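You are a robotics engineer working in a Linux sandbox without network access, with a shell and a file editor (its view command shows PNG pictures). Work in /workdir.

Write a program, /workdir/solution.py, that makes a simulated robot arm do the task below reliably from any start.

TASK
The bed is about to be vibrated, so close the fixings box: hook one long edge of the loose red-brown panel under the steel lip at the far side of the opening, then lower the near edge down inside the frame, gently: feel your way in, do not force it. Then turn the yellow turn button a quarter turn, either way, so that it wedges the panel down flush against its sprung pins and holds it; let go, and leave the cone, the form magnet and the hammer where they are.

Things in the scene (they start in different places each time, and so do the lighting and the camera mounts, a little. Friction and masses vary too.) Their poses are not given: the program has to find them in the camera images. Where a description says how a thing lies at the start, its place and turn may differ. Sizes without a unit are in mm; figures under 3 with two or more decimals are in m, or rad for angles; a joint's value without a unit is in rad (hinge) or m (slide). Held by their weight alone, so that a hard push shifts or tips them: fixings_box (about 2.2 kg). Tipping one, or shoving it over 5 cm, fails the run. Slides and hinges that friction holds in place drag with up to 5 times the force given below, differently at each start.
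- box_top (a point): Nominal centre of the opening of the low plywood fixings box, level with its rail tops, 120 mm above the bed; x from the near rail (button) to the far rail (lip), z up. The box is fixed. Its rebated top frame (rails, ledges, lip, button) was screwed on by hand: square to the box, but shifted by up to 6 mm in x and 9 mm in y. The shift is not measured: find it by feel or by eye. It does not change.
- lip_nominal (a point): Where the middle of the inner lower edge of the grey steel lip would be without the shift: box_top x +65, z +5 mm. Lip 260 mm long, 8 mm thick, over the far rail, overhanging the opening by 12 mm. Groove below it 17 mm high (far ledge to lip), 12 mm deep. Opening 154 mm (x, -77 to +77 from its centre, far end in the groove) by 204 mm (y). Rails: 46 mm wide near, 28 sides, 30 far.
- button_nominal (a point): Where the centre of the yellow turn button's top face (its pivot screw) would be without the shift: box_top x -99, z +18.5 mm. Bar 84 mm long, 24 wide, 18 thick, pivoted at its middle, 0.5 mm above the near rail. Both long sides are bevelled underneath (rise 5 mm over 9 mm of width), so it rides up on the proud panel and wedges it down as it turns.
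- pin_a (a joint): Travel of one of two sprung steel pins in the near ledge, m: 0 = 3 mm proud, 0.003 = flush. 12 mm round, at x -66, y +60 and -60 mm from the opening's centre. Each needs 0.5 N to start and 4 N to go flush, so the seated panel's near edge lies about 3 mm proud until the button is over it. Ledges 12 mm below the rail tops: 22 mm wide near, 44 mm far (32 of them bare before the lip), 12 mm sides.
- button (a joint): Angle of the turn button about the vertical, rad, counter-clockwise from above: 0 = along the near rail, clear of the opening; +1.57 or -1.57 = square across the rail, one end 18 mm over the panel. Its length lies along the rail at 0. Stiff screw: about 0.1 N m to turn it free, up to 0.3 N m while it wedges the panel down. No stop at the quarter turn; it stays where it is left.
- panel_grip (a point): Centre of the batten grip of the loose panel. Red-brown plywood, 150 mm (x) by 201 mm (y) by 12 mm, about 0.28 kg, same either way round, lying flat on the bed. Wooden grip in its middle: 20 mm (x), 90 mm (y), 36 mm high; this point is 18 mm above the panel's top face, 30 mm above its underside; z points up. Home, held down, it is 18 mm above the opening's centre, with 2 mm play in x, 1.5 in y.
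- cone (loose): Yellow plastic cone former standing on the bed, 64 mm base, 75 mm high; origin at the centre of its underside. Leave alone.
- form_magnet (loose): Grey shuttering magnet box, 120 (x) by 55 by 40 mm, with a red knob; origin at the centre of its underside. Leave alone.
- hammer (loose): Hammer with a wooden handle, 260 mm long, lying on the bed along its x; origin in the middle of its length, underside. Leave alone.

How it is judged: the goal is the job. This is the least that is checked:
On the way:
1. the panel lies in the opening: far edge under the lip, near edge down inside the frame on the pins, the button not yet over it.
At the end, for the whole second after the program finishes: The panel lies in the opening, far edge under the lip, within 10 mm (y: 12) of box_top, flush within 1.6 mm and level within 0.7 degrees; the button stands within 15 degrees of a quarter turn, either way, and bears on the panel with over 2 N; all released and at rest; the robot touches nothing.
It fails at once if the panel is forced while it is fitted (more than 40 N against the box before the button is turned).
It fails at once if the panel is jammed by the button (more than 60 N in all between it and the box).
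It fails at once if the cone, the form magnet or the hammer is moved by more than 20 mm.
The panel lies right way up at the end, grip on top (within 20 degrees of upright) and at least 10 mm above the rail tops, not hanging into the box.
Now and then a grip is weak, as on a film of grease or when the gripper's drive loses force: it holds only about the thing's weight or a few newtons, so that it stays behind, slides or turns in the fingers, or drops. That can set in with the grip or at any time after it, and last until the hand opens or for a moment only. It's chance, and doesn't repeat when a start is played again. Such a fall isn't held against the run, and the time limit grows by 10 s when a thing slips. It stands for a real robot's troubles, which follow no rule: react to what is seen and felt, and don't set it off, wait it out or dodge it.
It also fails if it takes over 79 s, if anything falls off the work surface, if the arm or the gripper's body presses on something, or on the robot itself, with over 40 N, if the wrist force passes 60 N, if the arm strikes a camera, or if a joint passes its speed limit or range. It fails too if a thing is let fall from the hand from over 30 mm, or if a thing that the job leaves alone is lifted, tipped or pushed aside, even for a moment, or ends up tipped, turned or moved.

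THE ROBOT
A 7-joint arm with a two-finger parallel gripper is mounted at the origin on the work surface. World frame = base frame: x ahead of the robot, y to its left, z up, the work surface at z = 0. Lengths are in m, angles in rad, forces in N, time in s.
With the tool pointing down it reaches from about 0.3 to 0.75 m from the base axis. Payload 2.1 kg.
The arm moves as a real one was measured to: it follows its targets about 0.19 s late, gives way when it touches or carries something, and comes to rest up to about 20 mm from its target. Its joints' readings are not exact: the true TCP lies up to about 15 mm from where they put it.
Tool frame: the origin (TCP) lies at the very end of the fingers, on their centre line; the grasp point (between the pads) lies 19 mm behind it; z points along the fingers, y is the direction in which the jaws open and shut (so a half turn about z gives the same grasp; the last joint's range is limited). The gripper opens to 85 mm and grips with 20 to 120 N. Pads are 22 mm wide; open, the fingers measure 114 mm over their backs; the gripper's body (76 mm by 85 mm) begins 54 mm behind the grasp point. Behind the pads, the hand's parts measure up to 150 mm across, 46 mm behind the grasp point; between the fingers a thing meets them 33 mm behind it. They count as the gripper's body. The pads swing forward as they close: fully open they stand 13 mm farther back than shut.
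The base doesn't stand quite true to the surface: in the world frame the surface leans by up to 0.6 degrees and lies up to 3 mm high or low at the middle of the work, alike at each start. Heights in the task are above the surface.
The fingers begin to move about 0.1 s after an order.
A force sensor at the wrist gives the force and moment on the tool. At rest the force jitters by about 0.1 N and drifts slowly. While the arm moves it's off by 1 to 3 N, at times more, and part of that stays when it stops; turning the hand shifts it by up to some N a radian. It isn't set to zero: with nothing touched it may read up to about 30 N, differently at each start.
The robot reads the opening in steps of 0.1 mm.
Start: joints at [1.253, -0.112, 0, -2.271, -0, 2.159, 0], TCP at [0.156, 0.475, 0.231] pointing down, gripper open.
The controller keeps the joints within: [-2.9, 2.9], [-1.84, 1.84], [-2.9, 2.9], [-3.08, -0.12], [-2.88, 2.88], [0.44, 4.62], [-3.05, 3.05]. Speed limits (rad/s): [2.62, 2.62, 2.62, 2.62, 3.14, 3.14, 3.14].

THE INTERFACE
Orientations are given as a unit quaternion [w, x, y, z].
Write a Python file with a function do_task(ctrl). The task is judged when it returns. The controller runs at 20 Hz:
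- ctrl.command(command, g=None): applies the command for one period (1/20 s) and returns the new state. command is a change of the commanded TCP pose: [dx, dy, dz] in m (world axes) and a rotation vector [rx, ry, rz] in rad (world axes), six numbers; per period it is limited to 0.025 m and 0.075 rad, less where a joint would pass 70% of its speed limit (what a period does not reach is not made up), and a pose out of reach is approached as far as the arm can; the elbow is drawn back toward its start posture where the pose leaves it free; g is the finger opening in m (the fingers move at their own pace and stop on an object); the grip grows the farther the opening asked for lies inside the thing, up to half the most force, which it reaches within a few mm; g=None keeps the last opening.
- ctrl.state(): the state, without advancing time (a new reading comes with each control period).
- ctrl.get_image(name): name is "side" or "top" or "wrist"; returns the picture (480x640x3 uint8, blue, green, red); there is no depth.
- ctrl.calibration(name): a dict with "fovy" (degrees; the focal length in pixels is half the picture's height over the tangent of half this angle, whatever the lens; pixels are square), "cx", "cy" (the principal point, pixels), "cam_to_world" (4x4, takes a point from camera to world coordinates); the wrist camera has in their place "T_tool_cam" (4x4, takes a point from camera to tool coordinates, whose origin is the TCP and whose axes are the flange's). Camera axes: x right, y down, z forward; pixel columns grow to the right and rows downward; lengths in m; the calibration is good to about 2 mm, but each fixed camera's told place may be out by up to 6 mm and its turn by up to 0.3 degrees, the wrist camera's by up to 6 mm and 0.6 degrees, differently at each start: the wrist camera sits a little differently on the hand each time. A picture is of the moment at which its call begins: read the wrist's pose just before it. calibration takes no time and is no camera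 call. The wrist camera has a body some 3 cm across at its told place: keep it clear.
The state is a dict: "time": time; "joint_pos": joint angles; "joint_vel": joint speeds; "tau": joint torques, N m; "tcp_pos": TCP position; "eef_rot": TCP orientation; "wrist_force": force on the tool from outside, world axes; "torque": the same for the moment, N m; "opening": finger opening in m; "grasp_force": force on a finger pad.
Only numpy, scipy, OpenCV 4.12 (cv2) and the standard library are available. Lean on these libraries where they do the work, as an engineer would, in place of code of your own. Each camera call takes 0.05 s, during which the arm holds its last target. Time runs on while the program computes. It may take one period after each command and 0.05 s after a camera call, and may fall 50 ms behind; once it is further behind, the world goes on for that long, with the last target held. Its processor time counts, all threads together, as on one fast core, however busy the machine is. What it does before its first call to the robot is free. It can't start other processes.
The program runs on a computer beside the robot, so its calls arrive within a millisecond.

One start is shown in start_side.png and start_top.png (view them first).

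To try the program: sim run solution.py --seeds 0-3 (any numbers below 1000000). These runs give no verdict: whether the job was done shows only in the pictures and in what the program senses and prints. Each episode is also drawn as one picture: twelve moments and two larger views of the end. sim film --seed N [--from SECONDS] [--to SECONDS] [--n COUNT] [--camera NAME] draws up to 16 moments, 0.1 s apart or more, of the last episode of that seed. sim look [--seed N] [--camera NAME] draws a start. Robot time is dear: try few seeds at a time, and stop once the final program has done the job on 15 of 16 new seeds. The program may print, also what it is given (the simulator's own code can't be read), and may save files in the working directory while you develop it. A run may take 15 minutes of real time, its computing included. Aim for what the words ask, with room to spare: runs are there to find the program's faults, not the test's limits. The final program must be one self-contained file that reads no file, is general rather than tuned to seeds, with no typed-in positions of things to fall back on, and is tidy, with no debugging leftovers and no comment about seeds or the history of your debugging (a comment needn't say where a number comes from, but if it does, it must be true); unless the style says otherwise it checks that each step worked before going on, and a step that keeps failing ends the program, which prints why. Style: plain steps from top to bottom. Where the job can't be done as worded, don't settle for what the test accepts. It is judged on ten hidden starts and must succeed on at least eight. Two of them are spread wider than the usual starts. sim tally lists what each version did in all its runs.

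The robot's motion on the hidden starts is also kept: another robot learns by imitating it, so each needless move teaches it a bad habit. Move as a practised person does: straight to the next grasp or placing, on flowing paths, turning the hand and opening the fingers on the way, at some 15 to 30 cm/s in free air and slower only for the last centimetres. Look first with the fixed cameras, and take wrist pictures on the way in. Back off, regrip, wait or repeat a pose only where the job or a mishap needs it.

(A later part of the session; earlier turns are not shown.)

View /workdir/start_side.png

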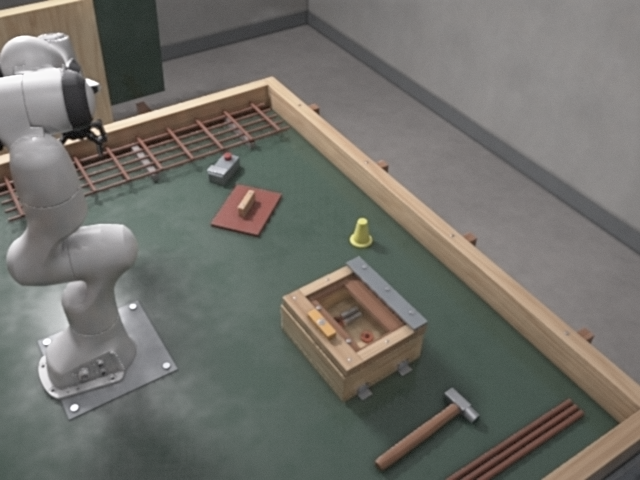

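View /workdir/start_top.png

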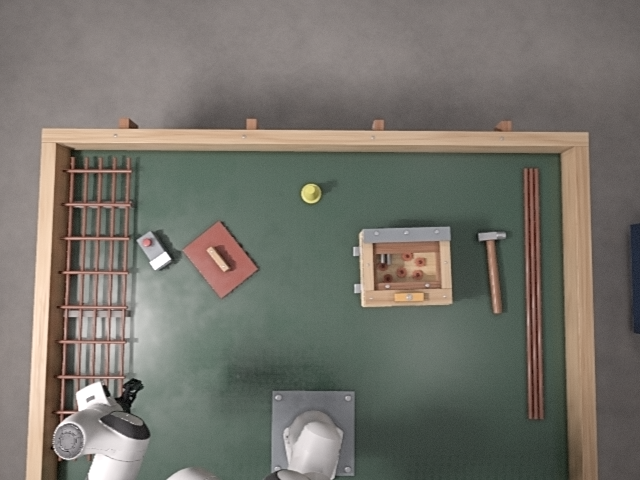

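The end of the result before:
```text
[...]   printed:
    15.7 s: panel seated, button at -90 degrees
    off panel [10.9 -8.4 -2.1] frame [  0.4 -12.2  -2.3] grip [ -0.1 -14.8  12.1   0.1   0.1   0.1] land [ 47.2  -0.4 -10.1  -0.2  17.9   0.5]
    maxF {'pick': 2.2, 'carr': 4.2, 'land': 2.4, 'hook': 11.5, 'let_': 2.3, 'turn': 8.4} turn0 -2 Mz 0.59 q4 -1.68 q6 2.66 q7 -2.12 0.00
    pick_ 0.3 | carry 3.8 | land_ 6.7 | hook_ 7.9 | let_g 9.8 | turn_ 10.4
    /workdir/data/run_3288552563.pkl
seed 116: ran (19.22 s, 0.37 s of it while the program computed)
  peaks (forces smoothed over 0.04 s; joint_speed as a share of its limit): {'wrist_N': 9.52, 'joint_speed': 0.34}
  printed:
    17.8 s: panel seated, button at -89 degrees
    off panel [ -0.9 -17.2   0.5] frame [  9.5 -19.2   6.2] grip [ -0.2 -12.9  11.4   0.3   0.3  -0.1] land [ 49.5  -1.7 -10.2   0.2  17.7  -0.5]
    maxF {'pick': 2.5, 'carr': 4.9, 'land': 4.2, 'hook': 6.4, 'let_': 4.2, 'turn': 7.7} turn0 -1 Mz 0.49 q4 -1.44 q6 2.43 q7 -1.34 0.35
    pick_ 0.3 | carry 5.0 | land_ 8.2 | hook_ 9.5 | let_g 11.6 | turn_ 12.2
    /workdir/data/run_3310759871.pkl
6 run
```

```bash
cd /workdir; python3 dev/show.py 3297164790 s 6 10.5 3| cut -c1-135; python3 dev/show.py 3297164790 f 5 8 | grep -v PANEL; echo; python3 dev/show.py 3295351397 s 8.5 15 3| cut -c1-135; python3 dev/show.py 3295351397 f 7.5 11; python3 dev/show.py 3297164790 i 5.8 10 2
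```

View /workdir/pics/m.png

```text
 6.01 carr|  35.6    8.0   51.4   -1.1    3.7    1.4 |err   -2.8   -2.9   -0.2|F   -0.6   -0.9   -1.0  -0.16  -0.19  -0.01| 19.0 60
 6.21 land|  43.6    5.4   44.4    0.2    7.7    1.7 |err   -2.0   -3.7   -0.6|F   -0.6   -0.6   -0.5  -0.06  -0.35  -0.01| 19.0 60
 6.46 land|  52.6    6.8   25.5    0.7   13.0    0.1 |err    6.6    5.5    0.1|F    0.5    1.3   -1.2   0.12  -0.54  -0.03| 19.0 60
 6.66 land|  52.0   -3.0   11.1    0.3   15.4   -0.2 |err    3.7   -3.1   -4.9|F   -0.2   -0.4   -1.8  -0.03  -0.61   0.00| 19.0 60
 6.86 land|  52.8   -0.0    9.2    0.2   16.7    0.0 |err    2.8   -2.0   -1.5|F    0.1    0.0    0.1   0.02   0.01  -0.00| 19.0 60
 7.06 land|  52.8   -0.2    6.3    0.0   17.0   -0.1 |err    3.8    0.4    0.7|F    0.5    0.5    0.1   0.04  -0.01  -0.01| 19.0 60
 7.26 land|  50.5   -1.4   -0.1   -0.1   17.5    0.4 |err    0.9   -1.3    3.0|F    0.2   -0.0    0.3   0.06   0.01   0.02| 19.0 60
 7.46 land|  50.1   -1.0   -1.9    0.1   17.6    0.4 |err    0.0   -1.3    7.7|F   -1.1   -0.2    7.3   0.49   0.59   0.11| 19.0 61
 7.66 land|  50.9   -1.7   -1.8    0.3   17.4    0.6 |err    0.3   -0.3   10.3|F   -1.7    0.8    9.6   0.81   0.76   0.07| 19.0 61
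 7.86 land|  51.0   -1.0   -1.6    0.4   17.3    0.6 |err    0.4    2.0   10.5|F   -1.5    2.4    7.9   1.21   0.70  -0.01| 19.0 61
 8.06 land|  50.9   -0.8   -1.6    0.4   17.3    0.7 |err    0.4    3.3   10.6|F   -1.2    3.3    6.7   1.48   0.57  -0.03| 19.0 61
 8.26 land|  51.1   -0.6   -1.5    0.4   17.2    0.6 |err    0.2    3.9   10.5|F   -1.0    4.0    6.2   1.72   0.51  -0.03| 19.0 61
 8.46 land|  51.0   -0.8   -1.5    0.4   17.1    0.5 |err    0.2    4.4   10.5|F   -0.8    4.3    5.8   1.90   0.44  -0.00| 19.0 61
 8.66 land|  51.0   -1.2   -1.6    0.3   17.1    0.5 |err    0.2    4.4   10.5|F   -0.7    4.6    5.6   2.04   0.40   0.02| 19.0 61
 8.86 land|  51.1   -1.2   -1.5    0.3   17.0    0.4 |err    0.1    4.4   10.5|F   -0.7    4.8    5.7   2.12   0.40   0.05| 19.0 61
 9.06 land|  51.0   -0.8   -1.4    0.3   17.0    0.3 |err    0.1    4.4   10.5|F   -0.6    4.4    6.1   2.10   0.41   0.08| 19.0 61
 9.26 land|  50.9   -0.9   -0.6   -0.0   17.0   -0.0 |err   -0.0    1.6   11.1|F   -0.8    3.1    6.3   1.69   0.48   0.13| 19.0 61
 9.46 land|  50.2   -0.3    0.3   -0.3   16.9   -0.5 |err   -0.5   -1.5   12.1|F   -1.0    1.3    6.2   1.07   0.49   0.15| 19.0 61
 9.66 land|  50.0    0.0    0.7   -0.5   16.9   -0.7 |err   -1.0   -3.7   12.7|F   -0.9    0.1    5.9   0.63   0.45   0.14| 19.0 60
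 9.86 land|  50.0    0.1    0.7   -0.6   16.9   -0.7 |err   -1.1   -4.4   12.7|F   -0.9   -0.8    5.9   0.36   0.45   0.15| 19.0 60
10.06 land|  50.7    1.0    0.6   -0.5   16.8   -0.6 |err   -0.7   -4.0   12.6|F   -0.5   -1.2    5.4   0.25   0.35   0.12| 19.0 60
10.26 land|  51.4    2.2    0.7   -0.4   16.7   -0.6 |err    0.0   -2.9   12.4|F   -0.3   -1.7    5.4   0.07   0.24   0.13| 19.0 60
 5.81 carr  FRAME 0.99  584.7 -191.0  123.2   10.5    3.5   -2.4 | d   -1.1    0.0    0.8    0.2    3.5   -2.4 | sd    0.5    7.0    0.7
 5.96 carr  FRAME 0.99  584.3 -191.2  120.8   10.4    4.8   -2.1 | d   -0.3   -0.0   -2.4   -0.1    1.3    0.3 | sd    0.4    7.1    0.8
 6.11 carr  FRAME 0.88  584.4 -194.6  118.4   10.1    4.8   -2.4 | d   -0.3   -3.3   -2.6   -0.3    0.1   -0.3 | sd    0.4    0.2    0.7
 6.26 land  FRAME 0.95  583.2 -194.6  118.5   10.5    4.9   -1.7 | d   -1.3    0.3    0.0    0.4    0.1    0.7 | sd    0.3    0.2    0.6
 6.41 land  FRAME 0.87  582.9 -195.5  117.7   10.6    4.9   -1.7 | d   -0.3   -0.9   -0.9    0.0   -0.0    0.1 | sd    0.3    0.2    0.6
 6.56 land  FRAME 0.92  582.0 -195.3  117.7   10.6    4.5   -1.5 | d   -0.9    0.3   -0.0   -0.0   -0.4    0.1 | sd    0.3    0.4    0.7
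 6.71 land  FRAME 0.94  581.3 -195.7  116.8   10.6    4.4   -1.5 | d   -0.6   -0.2   -1.0    0.0   -0.1    0.0 | sd    0.3    0.6    0.8
 6.91 land  FRAME 0.97  580.9 -195.3  116.3   10.6    4.4   -1.5 | d   -0.4    0.5   -0.6    0.0   -0.0    0.0 | sd    0.2    0.6    0.8
 7.11 land  FRAME 1.00  580.7 -195.1  116.1   10.6    4.4   -1.5 | d   -0.1    0.2   -0.1    0.0   -0.0    0.0 | sd    0.2    0.6    0.9
 7.31 land  FRAME 1.00  581.1 -195.5  116.1   10.6    4.4   -1.4 | d    0.3   -0.4   -0.0   -0.0    0.0    0.0 | sd    0.3    0.5    0.9
 7.51 land  FRAME 1.00  580.9 -194.9  115.8   10.6    4.4   -1.4 | d   -0.1    0.6   -0.2   -0.0   -0.0    0.0 | sd    0.3    0.4    0.9
 7.71 land  FRAME 1.00  581.0 -195.6  115.8   10.6    4.4   -1.4 | d    0.0   -0.7   -0.1   -0.1    0.0    0.0 | sd    0.3    0.4    0.9
 7.91 land  FRAME 0.97  581.1 -195.8  115.9   10.6    4.4   -1.4 | d    0.1   -0.3    0.1    0.0    0.0    0.0 | sd    0.3    0.5    1.0

 8.53 land|  35.7  -11.3   37.7   -0.4    9.2   -0.1 |err   -7.9   -2.2    3.4|F   -2.1    1.2   -2.8  -0.11  -0.27  -0.02| 18.6 65
 8.78 land|  43.2   -6.1   20.5    0.2   12.8    0.2 |err   -4.9   -3.1    0.6|F   -0.6    0.7   -2.9  -0.13  -0.48  -0.03| 18.6 65
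 8.98 land|  44.7   -3.3    7.8    0.3   15.4    0.0 |err   -2.3   -1.6   -3.3|F   -0.2    1.0   -3.5  -0.13  -0.61  -0.04| 18.6 65
 9.18 land|  50.5   -0.0    5.7    0.2   16.3    0.1 |err    0.3   -0.3   -2.5|F    0.0   -0.2    0.2   0.00  -0.02  -0.00| 18.6 65
 9.38 land|  50.7   -0.3    3.9   -0.0   16.8   -0.0 |err    1.9   -0.1   -0.5|F   -0.7   -0.6    0.6  -0.03   0.02   0.01| 18.6 65
 9.58 land|  48.9   -0.3   -2.3   -0.1   17.3   -0.3 |err   -0.4   -0.2    2.6|F   -0.5   -0.7    2.3   0.11   0.03   0.01| 18.6 66
 9.78 land|  49.3    0.5   -3.4    0.3   17.4    0.2 |err   -1.1   -0.3    7.3|F   -1.2   -0.8    4.9   0.36   0.30   0.08| 18.6 66
 9.98 land|  49.9    0.6   -4.4    0.5   17.3    0.3 |err   -0.8    0.2    9.1|F   -2.0   -1.0    7.2   0.57   0.57   0.16| 18.6 66
10.18 land|  50.8    0.8   -4.7    0.5   17.2    0.4 |err   -0.1    3.2    8.4|F   -1.6    0.4    6.3   0.87   0.44   0.09| 18.6 66
10.38 land|  52.0   -0.7   -4.8    0.3   17.1    0.4 |err    1.2    3.1    7.7|F   -1.5    1.3    6.4   1.16   0.42   0.02| 18.6 66
10.58 land|  52.2   -1.2   -4.9    0.3   17.0    0.3 |err    1.1    4.1    7.3|F   -1.8    1.9    6.8   1.29   0.50   0.02| 18.6 66
10.78 land|  52.3   -1.4   -5.0    0.2   16.9    0.2 |err    1.3    4.3    7.2|F   -2.1    2.7    6.2   1.48   0.59  -0.02| 18.6 66
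10.98 land|  52.3   -1.3   -5.1    0.1   16.9    0.2 |err    1.3    4.2    7.1|F   -2.2    3.3    5.7   1.61   0.59  -0.04| 18.6 66
11.18 land|  52.4   -1.1   -5.0    0.1   16.9    0.1 |err    1.3    4.4    6.9|F   -2.4    3.8    5.5   1.71   0.65  -0.07| 18.6 66
11.38 land|  52.4   -1.1   -5.1    0.0   16.9    0.0 |err    1.4    4.6    6.9|F   -2.3    4.2    5.3   1.77   0.62  -0.08| 18.6 66
11.58 land|  52.5   -1.1   -5.1    0.0   16.8   -0.1 |err    1.3    3.4    6.8|F   -1.9    3.1    5.4   1.49   0.51  -0.04| 18.6 66
11.78 land|  52.3   -1.2   -5.2    0.0   16.8   -0.3 |err    1.2   -0.4    6.8|F   -1.6    0.6    5.8   0.91   0.40   0.09| 18.6 66
11.98 land|  52.4   -0.8   -5.0    0.0   16.7   -0.4 |err    1.1   -3.9    6.8|F   -1.7   -1.3    6.1   0.43   0.45   0.13| 18.6 66
12.18 land|  52.2   -0.5   -4.9   -0.0   16.7   -0.5 |err    1.0   -5.3    6.8|F   -0.8   -1.8    5.9   0.22   0.16   0.04| 18.6 66
12.38 land|  51.3    1.7   -4.9   -0.0   16.7   -0.3 |err    0.3   -3.9    7.0|F   -0.5   -1.8    4.8   0.03   0.08   0.01| 18.6 66
12.58 land|  51.1    1.9   -4.8   -0.0   16.8   -0.4 |err    0.1   -3.7    6.9|F   -1.1   -2.7    4.9  -0.18   0.26   0.11| 18.6 66
12.78 land|  51.0    2.0   -4.8   -0.1   16.8   -0.4 |err    0.0   -3.8    7.0|F   -1.7   -3.6    5.0  -0.46   0.42   0.20| 18.6 66
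13.03 land|  50.7    1.8   -5.0   -0.2   17.0   -0.2 |err   -0.1   -3.3    5.9|F   -1.5   -3.6    4.7  -0.48   0.36   0.18| 18.6 66
13.23 land|  50.2    1.8   -3.7   -0.2   17.0   -0.1 |err    0.7    0.1   -2.9|F   -0.4   -1.8    1.4  -0.33  -0.05   0.01| 18.6 65
13.43 land|  48.0    0.5   -1.5   -0.2   17.3   -0.5 |err   -1.0    1.4   -4.7|F   -0.3   -0.3   -0.0  -0.05   0.05   0.02| 18.6 65
13.63 land|  48.3    0.3   -0.3   -0.4   17.3   -0.5 |err   -0.7    1.2   -1.3|F   -0.2   -0.1    0.1   0.08   0.04   0.02| 18.6 65
13.83 land|  45.8    0.1   -3.0   -0.5   17.7   -0.5 |err   -2.9    1.0    5.4|F   -0.2    0.8    0.6   0.22   0.04  -0.00| 18.6 65
14.03 land|  46.5   -0.5   -6.2   -0.2   17.6   -0.2 |err   -4.7    0.4    6.4|F   -1.2   -0.1    3.6   0.42   0.35   0.11| 18.6 65
14.23 land|  48.4    1.3   -7.0   -0.0   17.2    0.0 |err   -2.2   -0.2    7.5|F   -1.2   -0.4    4.8   0.46   0.43   0.13| 18.6 66
14.43 hook|  49.4    1.4   -7.0    0.2   17.0    0.2 |err   -1.9    0.7    7.7|F   -1.1    0.7    4.5   0.69   0.40   0.10| 18.6 66
14.63 hook|  51.2   -0.2   -7.2    0.1   16.8    0.3 |err   -1.1    2.7    6.0|F   -0.9    1.1    4.4   0.82   0.36   0.07| 18.6 66
14.83 hook|  55.0   -1.4   -7.1    0.1   16.6    0.4 |err   -6.3   -0.4    5.7|F   -1.3    0.7    4.0   0.74   0.48   0.10| 18.6 66
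 7.58 carr  PANEL 0.80  602.8  -31.0  201.4  -39.3    4.5   -2.3 | d    0.0   -0.1   -0.1    0.0    0.0   -0.1 | sd    0.1    0.1    0.3
 7.78 carr  PANEL 0.76  579.9   12.4  198.6  -31.1    5.6   -2.1 | d   -0.0    0.1   -0.1    0.0    0.0   -0.1 | sd    0.1    0.1    0.3
 7.98 carr  PANEL 0.80  560.4   58.3  195.2  -22.7    6.4   -1.9 | d    0.0    0.0   -0.1    0.0    0.0   -0.1 | sd    0.1    0.1    0.3
 7.98 carr  FRAME 0.90  555.2  141.1  120.5   -8.3   -0.1    0.2 | d   -1.8    4.7   -3.2    0.2   -0.1    0.2 | sd    1.5    1.7    1.7
 8.13 carr  PANEL 0.80  545.5   89.9  193.1  -16.7    7.0   -1.7 | d    0.0    0.0   -0.2   -0.0   -0.0   -0.1 | sd    0.1    0.1    0.3
 8.13 carr  FRAME 1.00  554.5  140.5  119.7   -7.7   -0.1   -0.2 | d   -0.6   -0.7   -0.8    0.6   -0.0   -0.4 | sd    0.9    0.7    1.3
 8.28 carr  PANEL 0.80  533.8  115.8  191.0  -12.2    7.4   -1.4 | d    0.0   -0.1   -0.1    0.0   -0.0   -0.1 | sd    0.1    0.1    0.3
 8.28 carr  FRAME 1.00  555.1  140.7  119.8   -7.6   -0.1   -0.3 | d    0.5    0.3    0.1    0.1    0.0   -0.1 | sd    1.0    0.5    1.3
 8.43 land  PANEL 0.76  527.1  132.6  187.7   -9.3    8.1   -0.7 | d    0.0   -0.1   -0.1   -0.1   -0.0   -0.1 | sd    0.1    0.1    0.3
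 8.43 land  FRAME 0.95  557.1  140.5  118.6   -7.8    1.1   -0.6 | d    2.1    0.1   -1.3   -0.1    1.2   -0.3 | sd    0.5    0.4    1.0
 8.58 land  PANEL 0.78  520.9  135.2  180.9   -8.2   10.3   -0.8 | d    0.0   -0.0   -0.1   -0.0   -0.0   -0.1 | sd    0.1    0.1    0.3
 8.58 land  FRAME 0.96  557.3  140.4  118.1   -7.8    1.3   -0.7 | d    0.2   -0.1   -0.4   -0.1    0.2   -0.1 | sd    0.5    0.4    1.0
 8.73 land  PANEL 0.78  524.6  136.3  173.3   -8.0   13.0   -0.9 | d    0.0   -0.0   -0.1   -0.0   -0.0   -0.1 | sd    0.1    0.1    0.3
 8.73 land  FRAME 1.00  558.2  140.6  117.9   -8.0    1.3   -0.8 | d    0.8    0.4   -0.2   -0.2    0.0   -0.1 | sd    0.4    0.4    1.1
 8.88 land  PANEL 0.79  534.0  139.6  164.0   -8.0   14.6   -0.7 | d   -0.0    0.0   -0.1   -0.0    0.0   -0.1 | sd    0.1    0.1    0.3
 8.88 land  FRAME 0.92  558.2  140.7  117.6   -8.1    1.4   -0.9 | d    0.0    0.1   -0.4   -0.0    0.1   -0.1 | sd    0.4    0.4    1.1
 9.03 land  PANEL 0.80  534.6  141.0  157.3   -8.0   16.8   -1.0 | d    0.0    0.0   -0.1    0.0   -0.0   -0.1 | sd    0.1    0.1    0.3
 9.03 land  FRAME 1.00  558.0  140.6  117.5   -8.1    1.4   -0.9 | d   -0.2   -0.1   -0.0    0.0   -0.0    0.0 | sd    0.3    0.4    1.0
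 9.23 land  PANEL 0.81  540.9  143.2  156.0   -8.2   17.6   -0.9 | d    0.0   -0.1   -0.1   -0.1   -0.0   -0.1 | sd    0.1    0.1    0.3
 9.23 land  FRAME 1.00  557.7  140.4  117.4   -8.0    1.4   -0.9 | d   -0.2   -0.2   -0.2    0.1    0.0    0.0 | sd    0.3    0.5    1.0
 9.43 land  PANEL 0.80  541.2  143.0  154.8   -8.3   18.2   -1.1 | d    0.0   -0.0   -0.1   -0.0   -0.0   -0.1 | sd    0.1    0.1    0.3
 9.43 land  FRAME 1.00  557.4  140.4  117.2   -8.0    1.4   -0.8 | d   -0.3   -0.0   -0.2    0.0   -0.0    0.0 | sd    0.3    0.4    1.0
 9.63 land  PANEL 0.82  539.3  143.4  148.9   -8.3   18.7   -1.1 | d    0.1    0.2   -0.3    0.0   -0.1    0.0 | sd    0.1    0.1    0.3
 9.63 land  FRAME 0.94  557.3  140.1  117.1   -8.0    1.4   -0.8 | d   -0.1   -0.3   -0.1   -0.0   -0.0    0.0 | sd    0.3    0.4    1.0
 9.83 land  PANEL 0.80  539.6  143.3  147.8   -7.9   18.8   -0.7 | d    0.0    0.1   -0.3    0.1   -0.0   -0.0 | sd    0.1    0.1    0.3
 9.83 land  FRAME 1.00  557.3  140.3  117.0   -8.0    1.4   -0.8 | d    0.0    0.1   -0.1   -0.0    0.0    0.0 | sd    0.3    0.4    1.1
10.03 land  PANEL 0.79  540.1  143.2  146.5   -7.7   18.7   -0.6 | d    0.0    0.1   -0.3    0.1   -0.1   -0.0 | sd    0.1    0.1    0.3
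10.03 land  FRAME 0.95  557.2  139.5  117.1   -8.0    1.4   -0.8 | d   -0.0   -0.8    0.1    0.0    0.0    0.0 | sd    0.3    0.3    1.1
10.23 land _FRAME 0.93  540.8  142.8  146.2   -7.8   18.6   -0.5 | d    0.0    0.4   -0.2    0.0   -0.1   -0.0 | sd    0.2    0.3    0.3
10.23 land  FRAME 1.00  557.1  139.6  117.0   -8.0    1.4   -0.8 | d   -0.1    0.1   -0.1   -0.0   -0.0    0.0 | sd    0.3    0.3    1.1
10.43 land _FRAME 0.98  541.7  141.1  146.0   -8.0   18.4   -0.5 | d    0.0    0.1   -0.2   -0.0   -0.1   -0.1 | sd    0.1    0.3    0.3
10.43 land  FRAME 1.00  557.0  140.0  117.1   -8.0    1.4   -0.8 | d   -0.1    0.4    0.0    0.0    0.0    0.0 | sd    0.3    0.5    1.1
10.63 land _FRAME 1.00  541.7  141.0  145.8   -8.0   18.4   -0.6 | d    0.0   -0.0   -0.1   -0.0   -0.1   -0.1 | sd    0.1    0.3    0.3
10.63 land  FRAME 1.00  557.1  140.0  117.1   -8.0    1.4   -0.8 | d    0.0    0.0    0.1    0.0    0.0   -0.0 | sd    0.3    0.5    1.2
10.83 land _FRAME 1.00  541.8  140.9  145.8   -8.1   18.3   -0.7 | d    0.0   -0.0   -0.1   -0.0   -0.0   -0.1 | sd    0.1    0.3    0.3
10.83 land  FRAME 1.00  557.1  139.8  117.2   -8.0    1.4   -0.8 | d    0.1   -0.2    0.0    0.0    0.0   -0.0 | sd    0.3    0.5    1.2
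```

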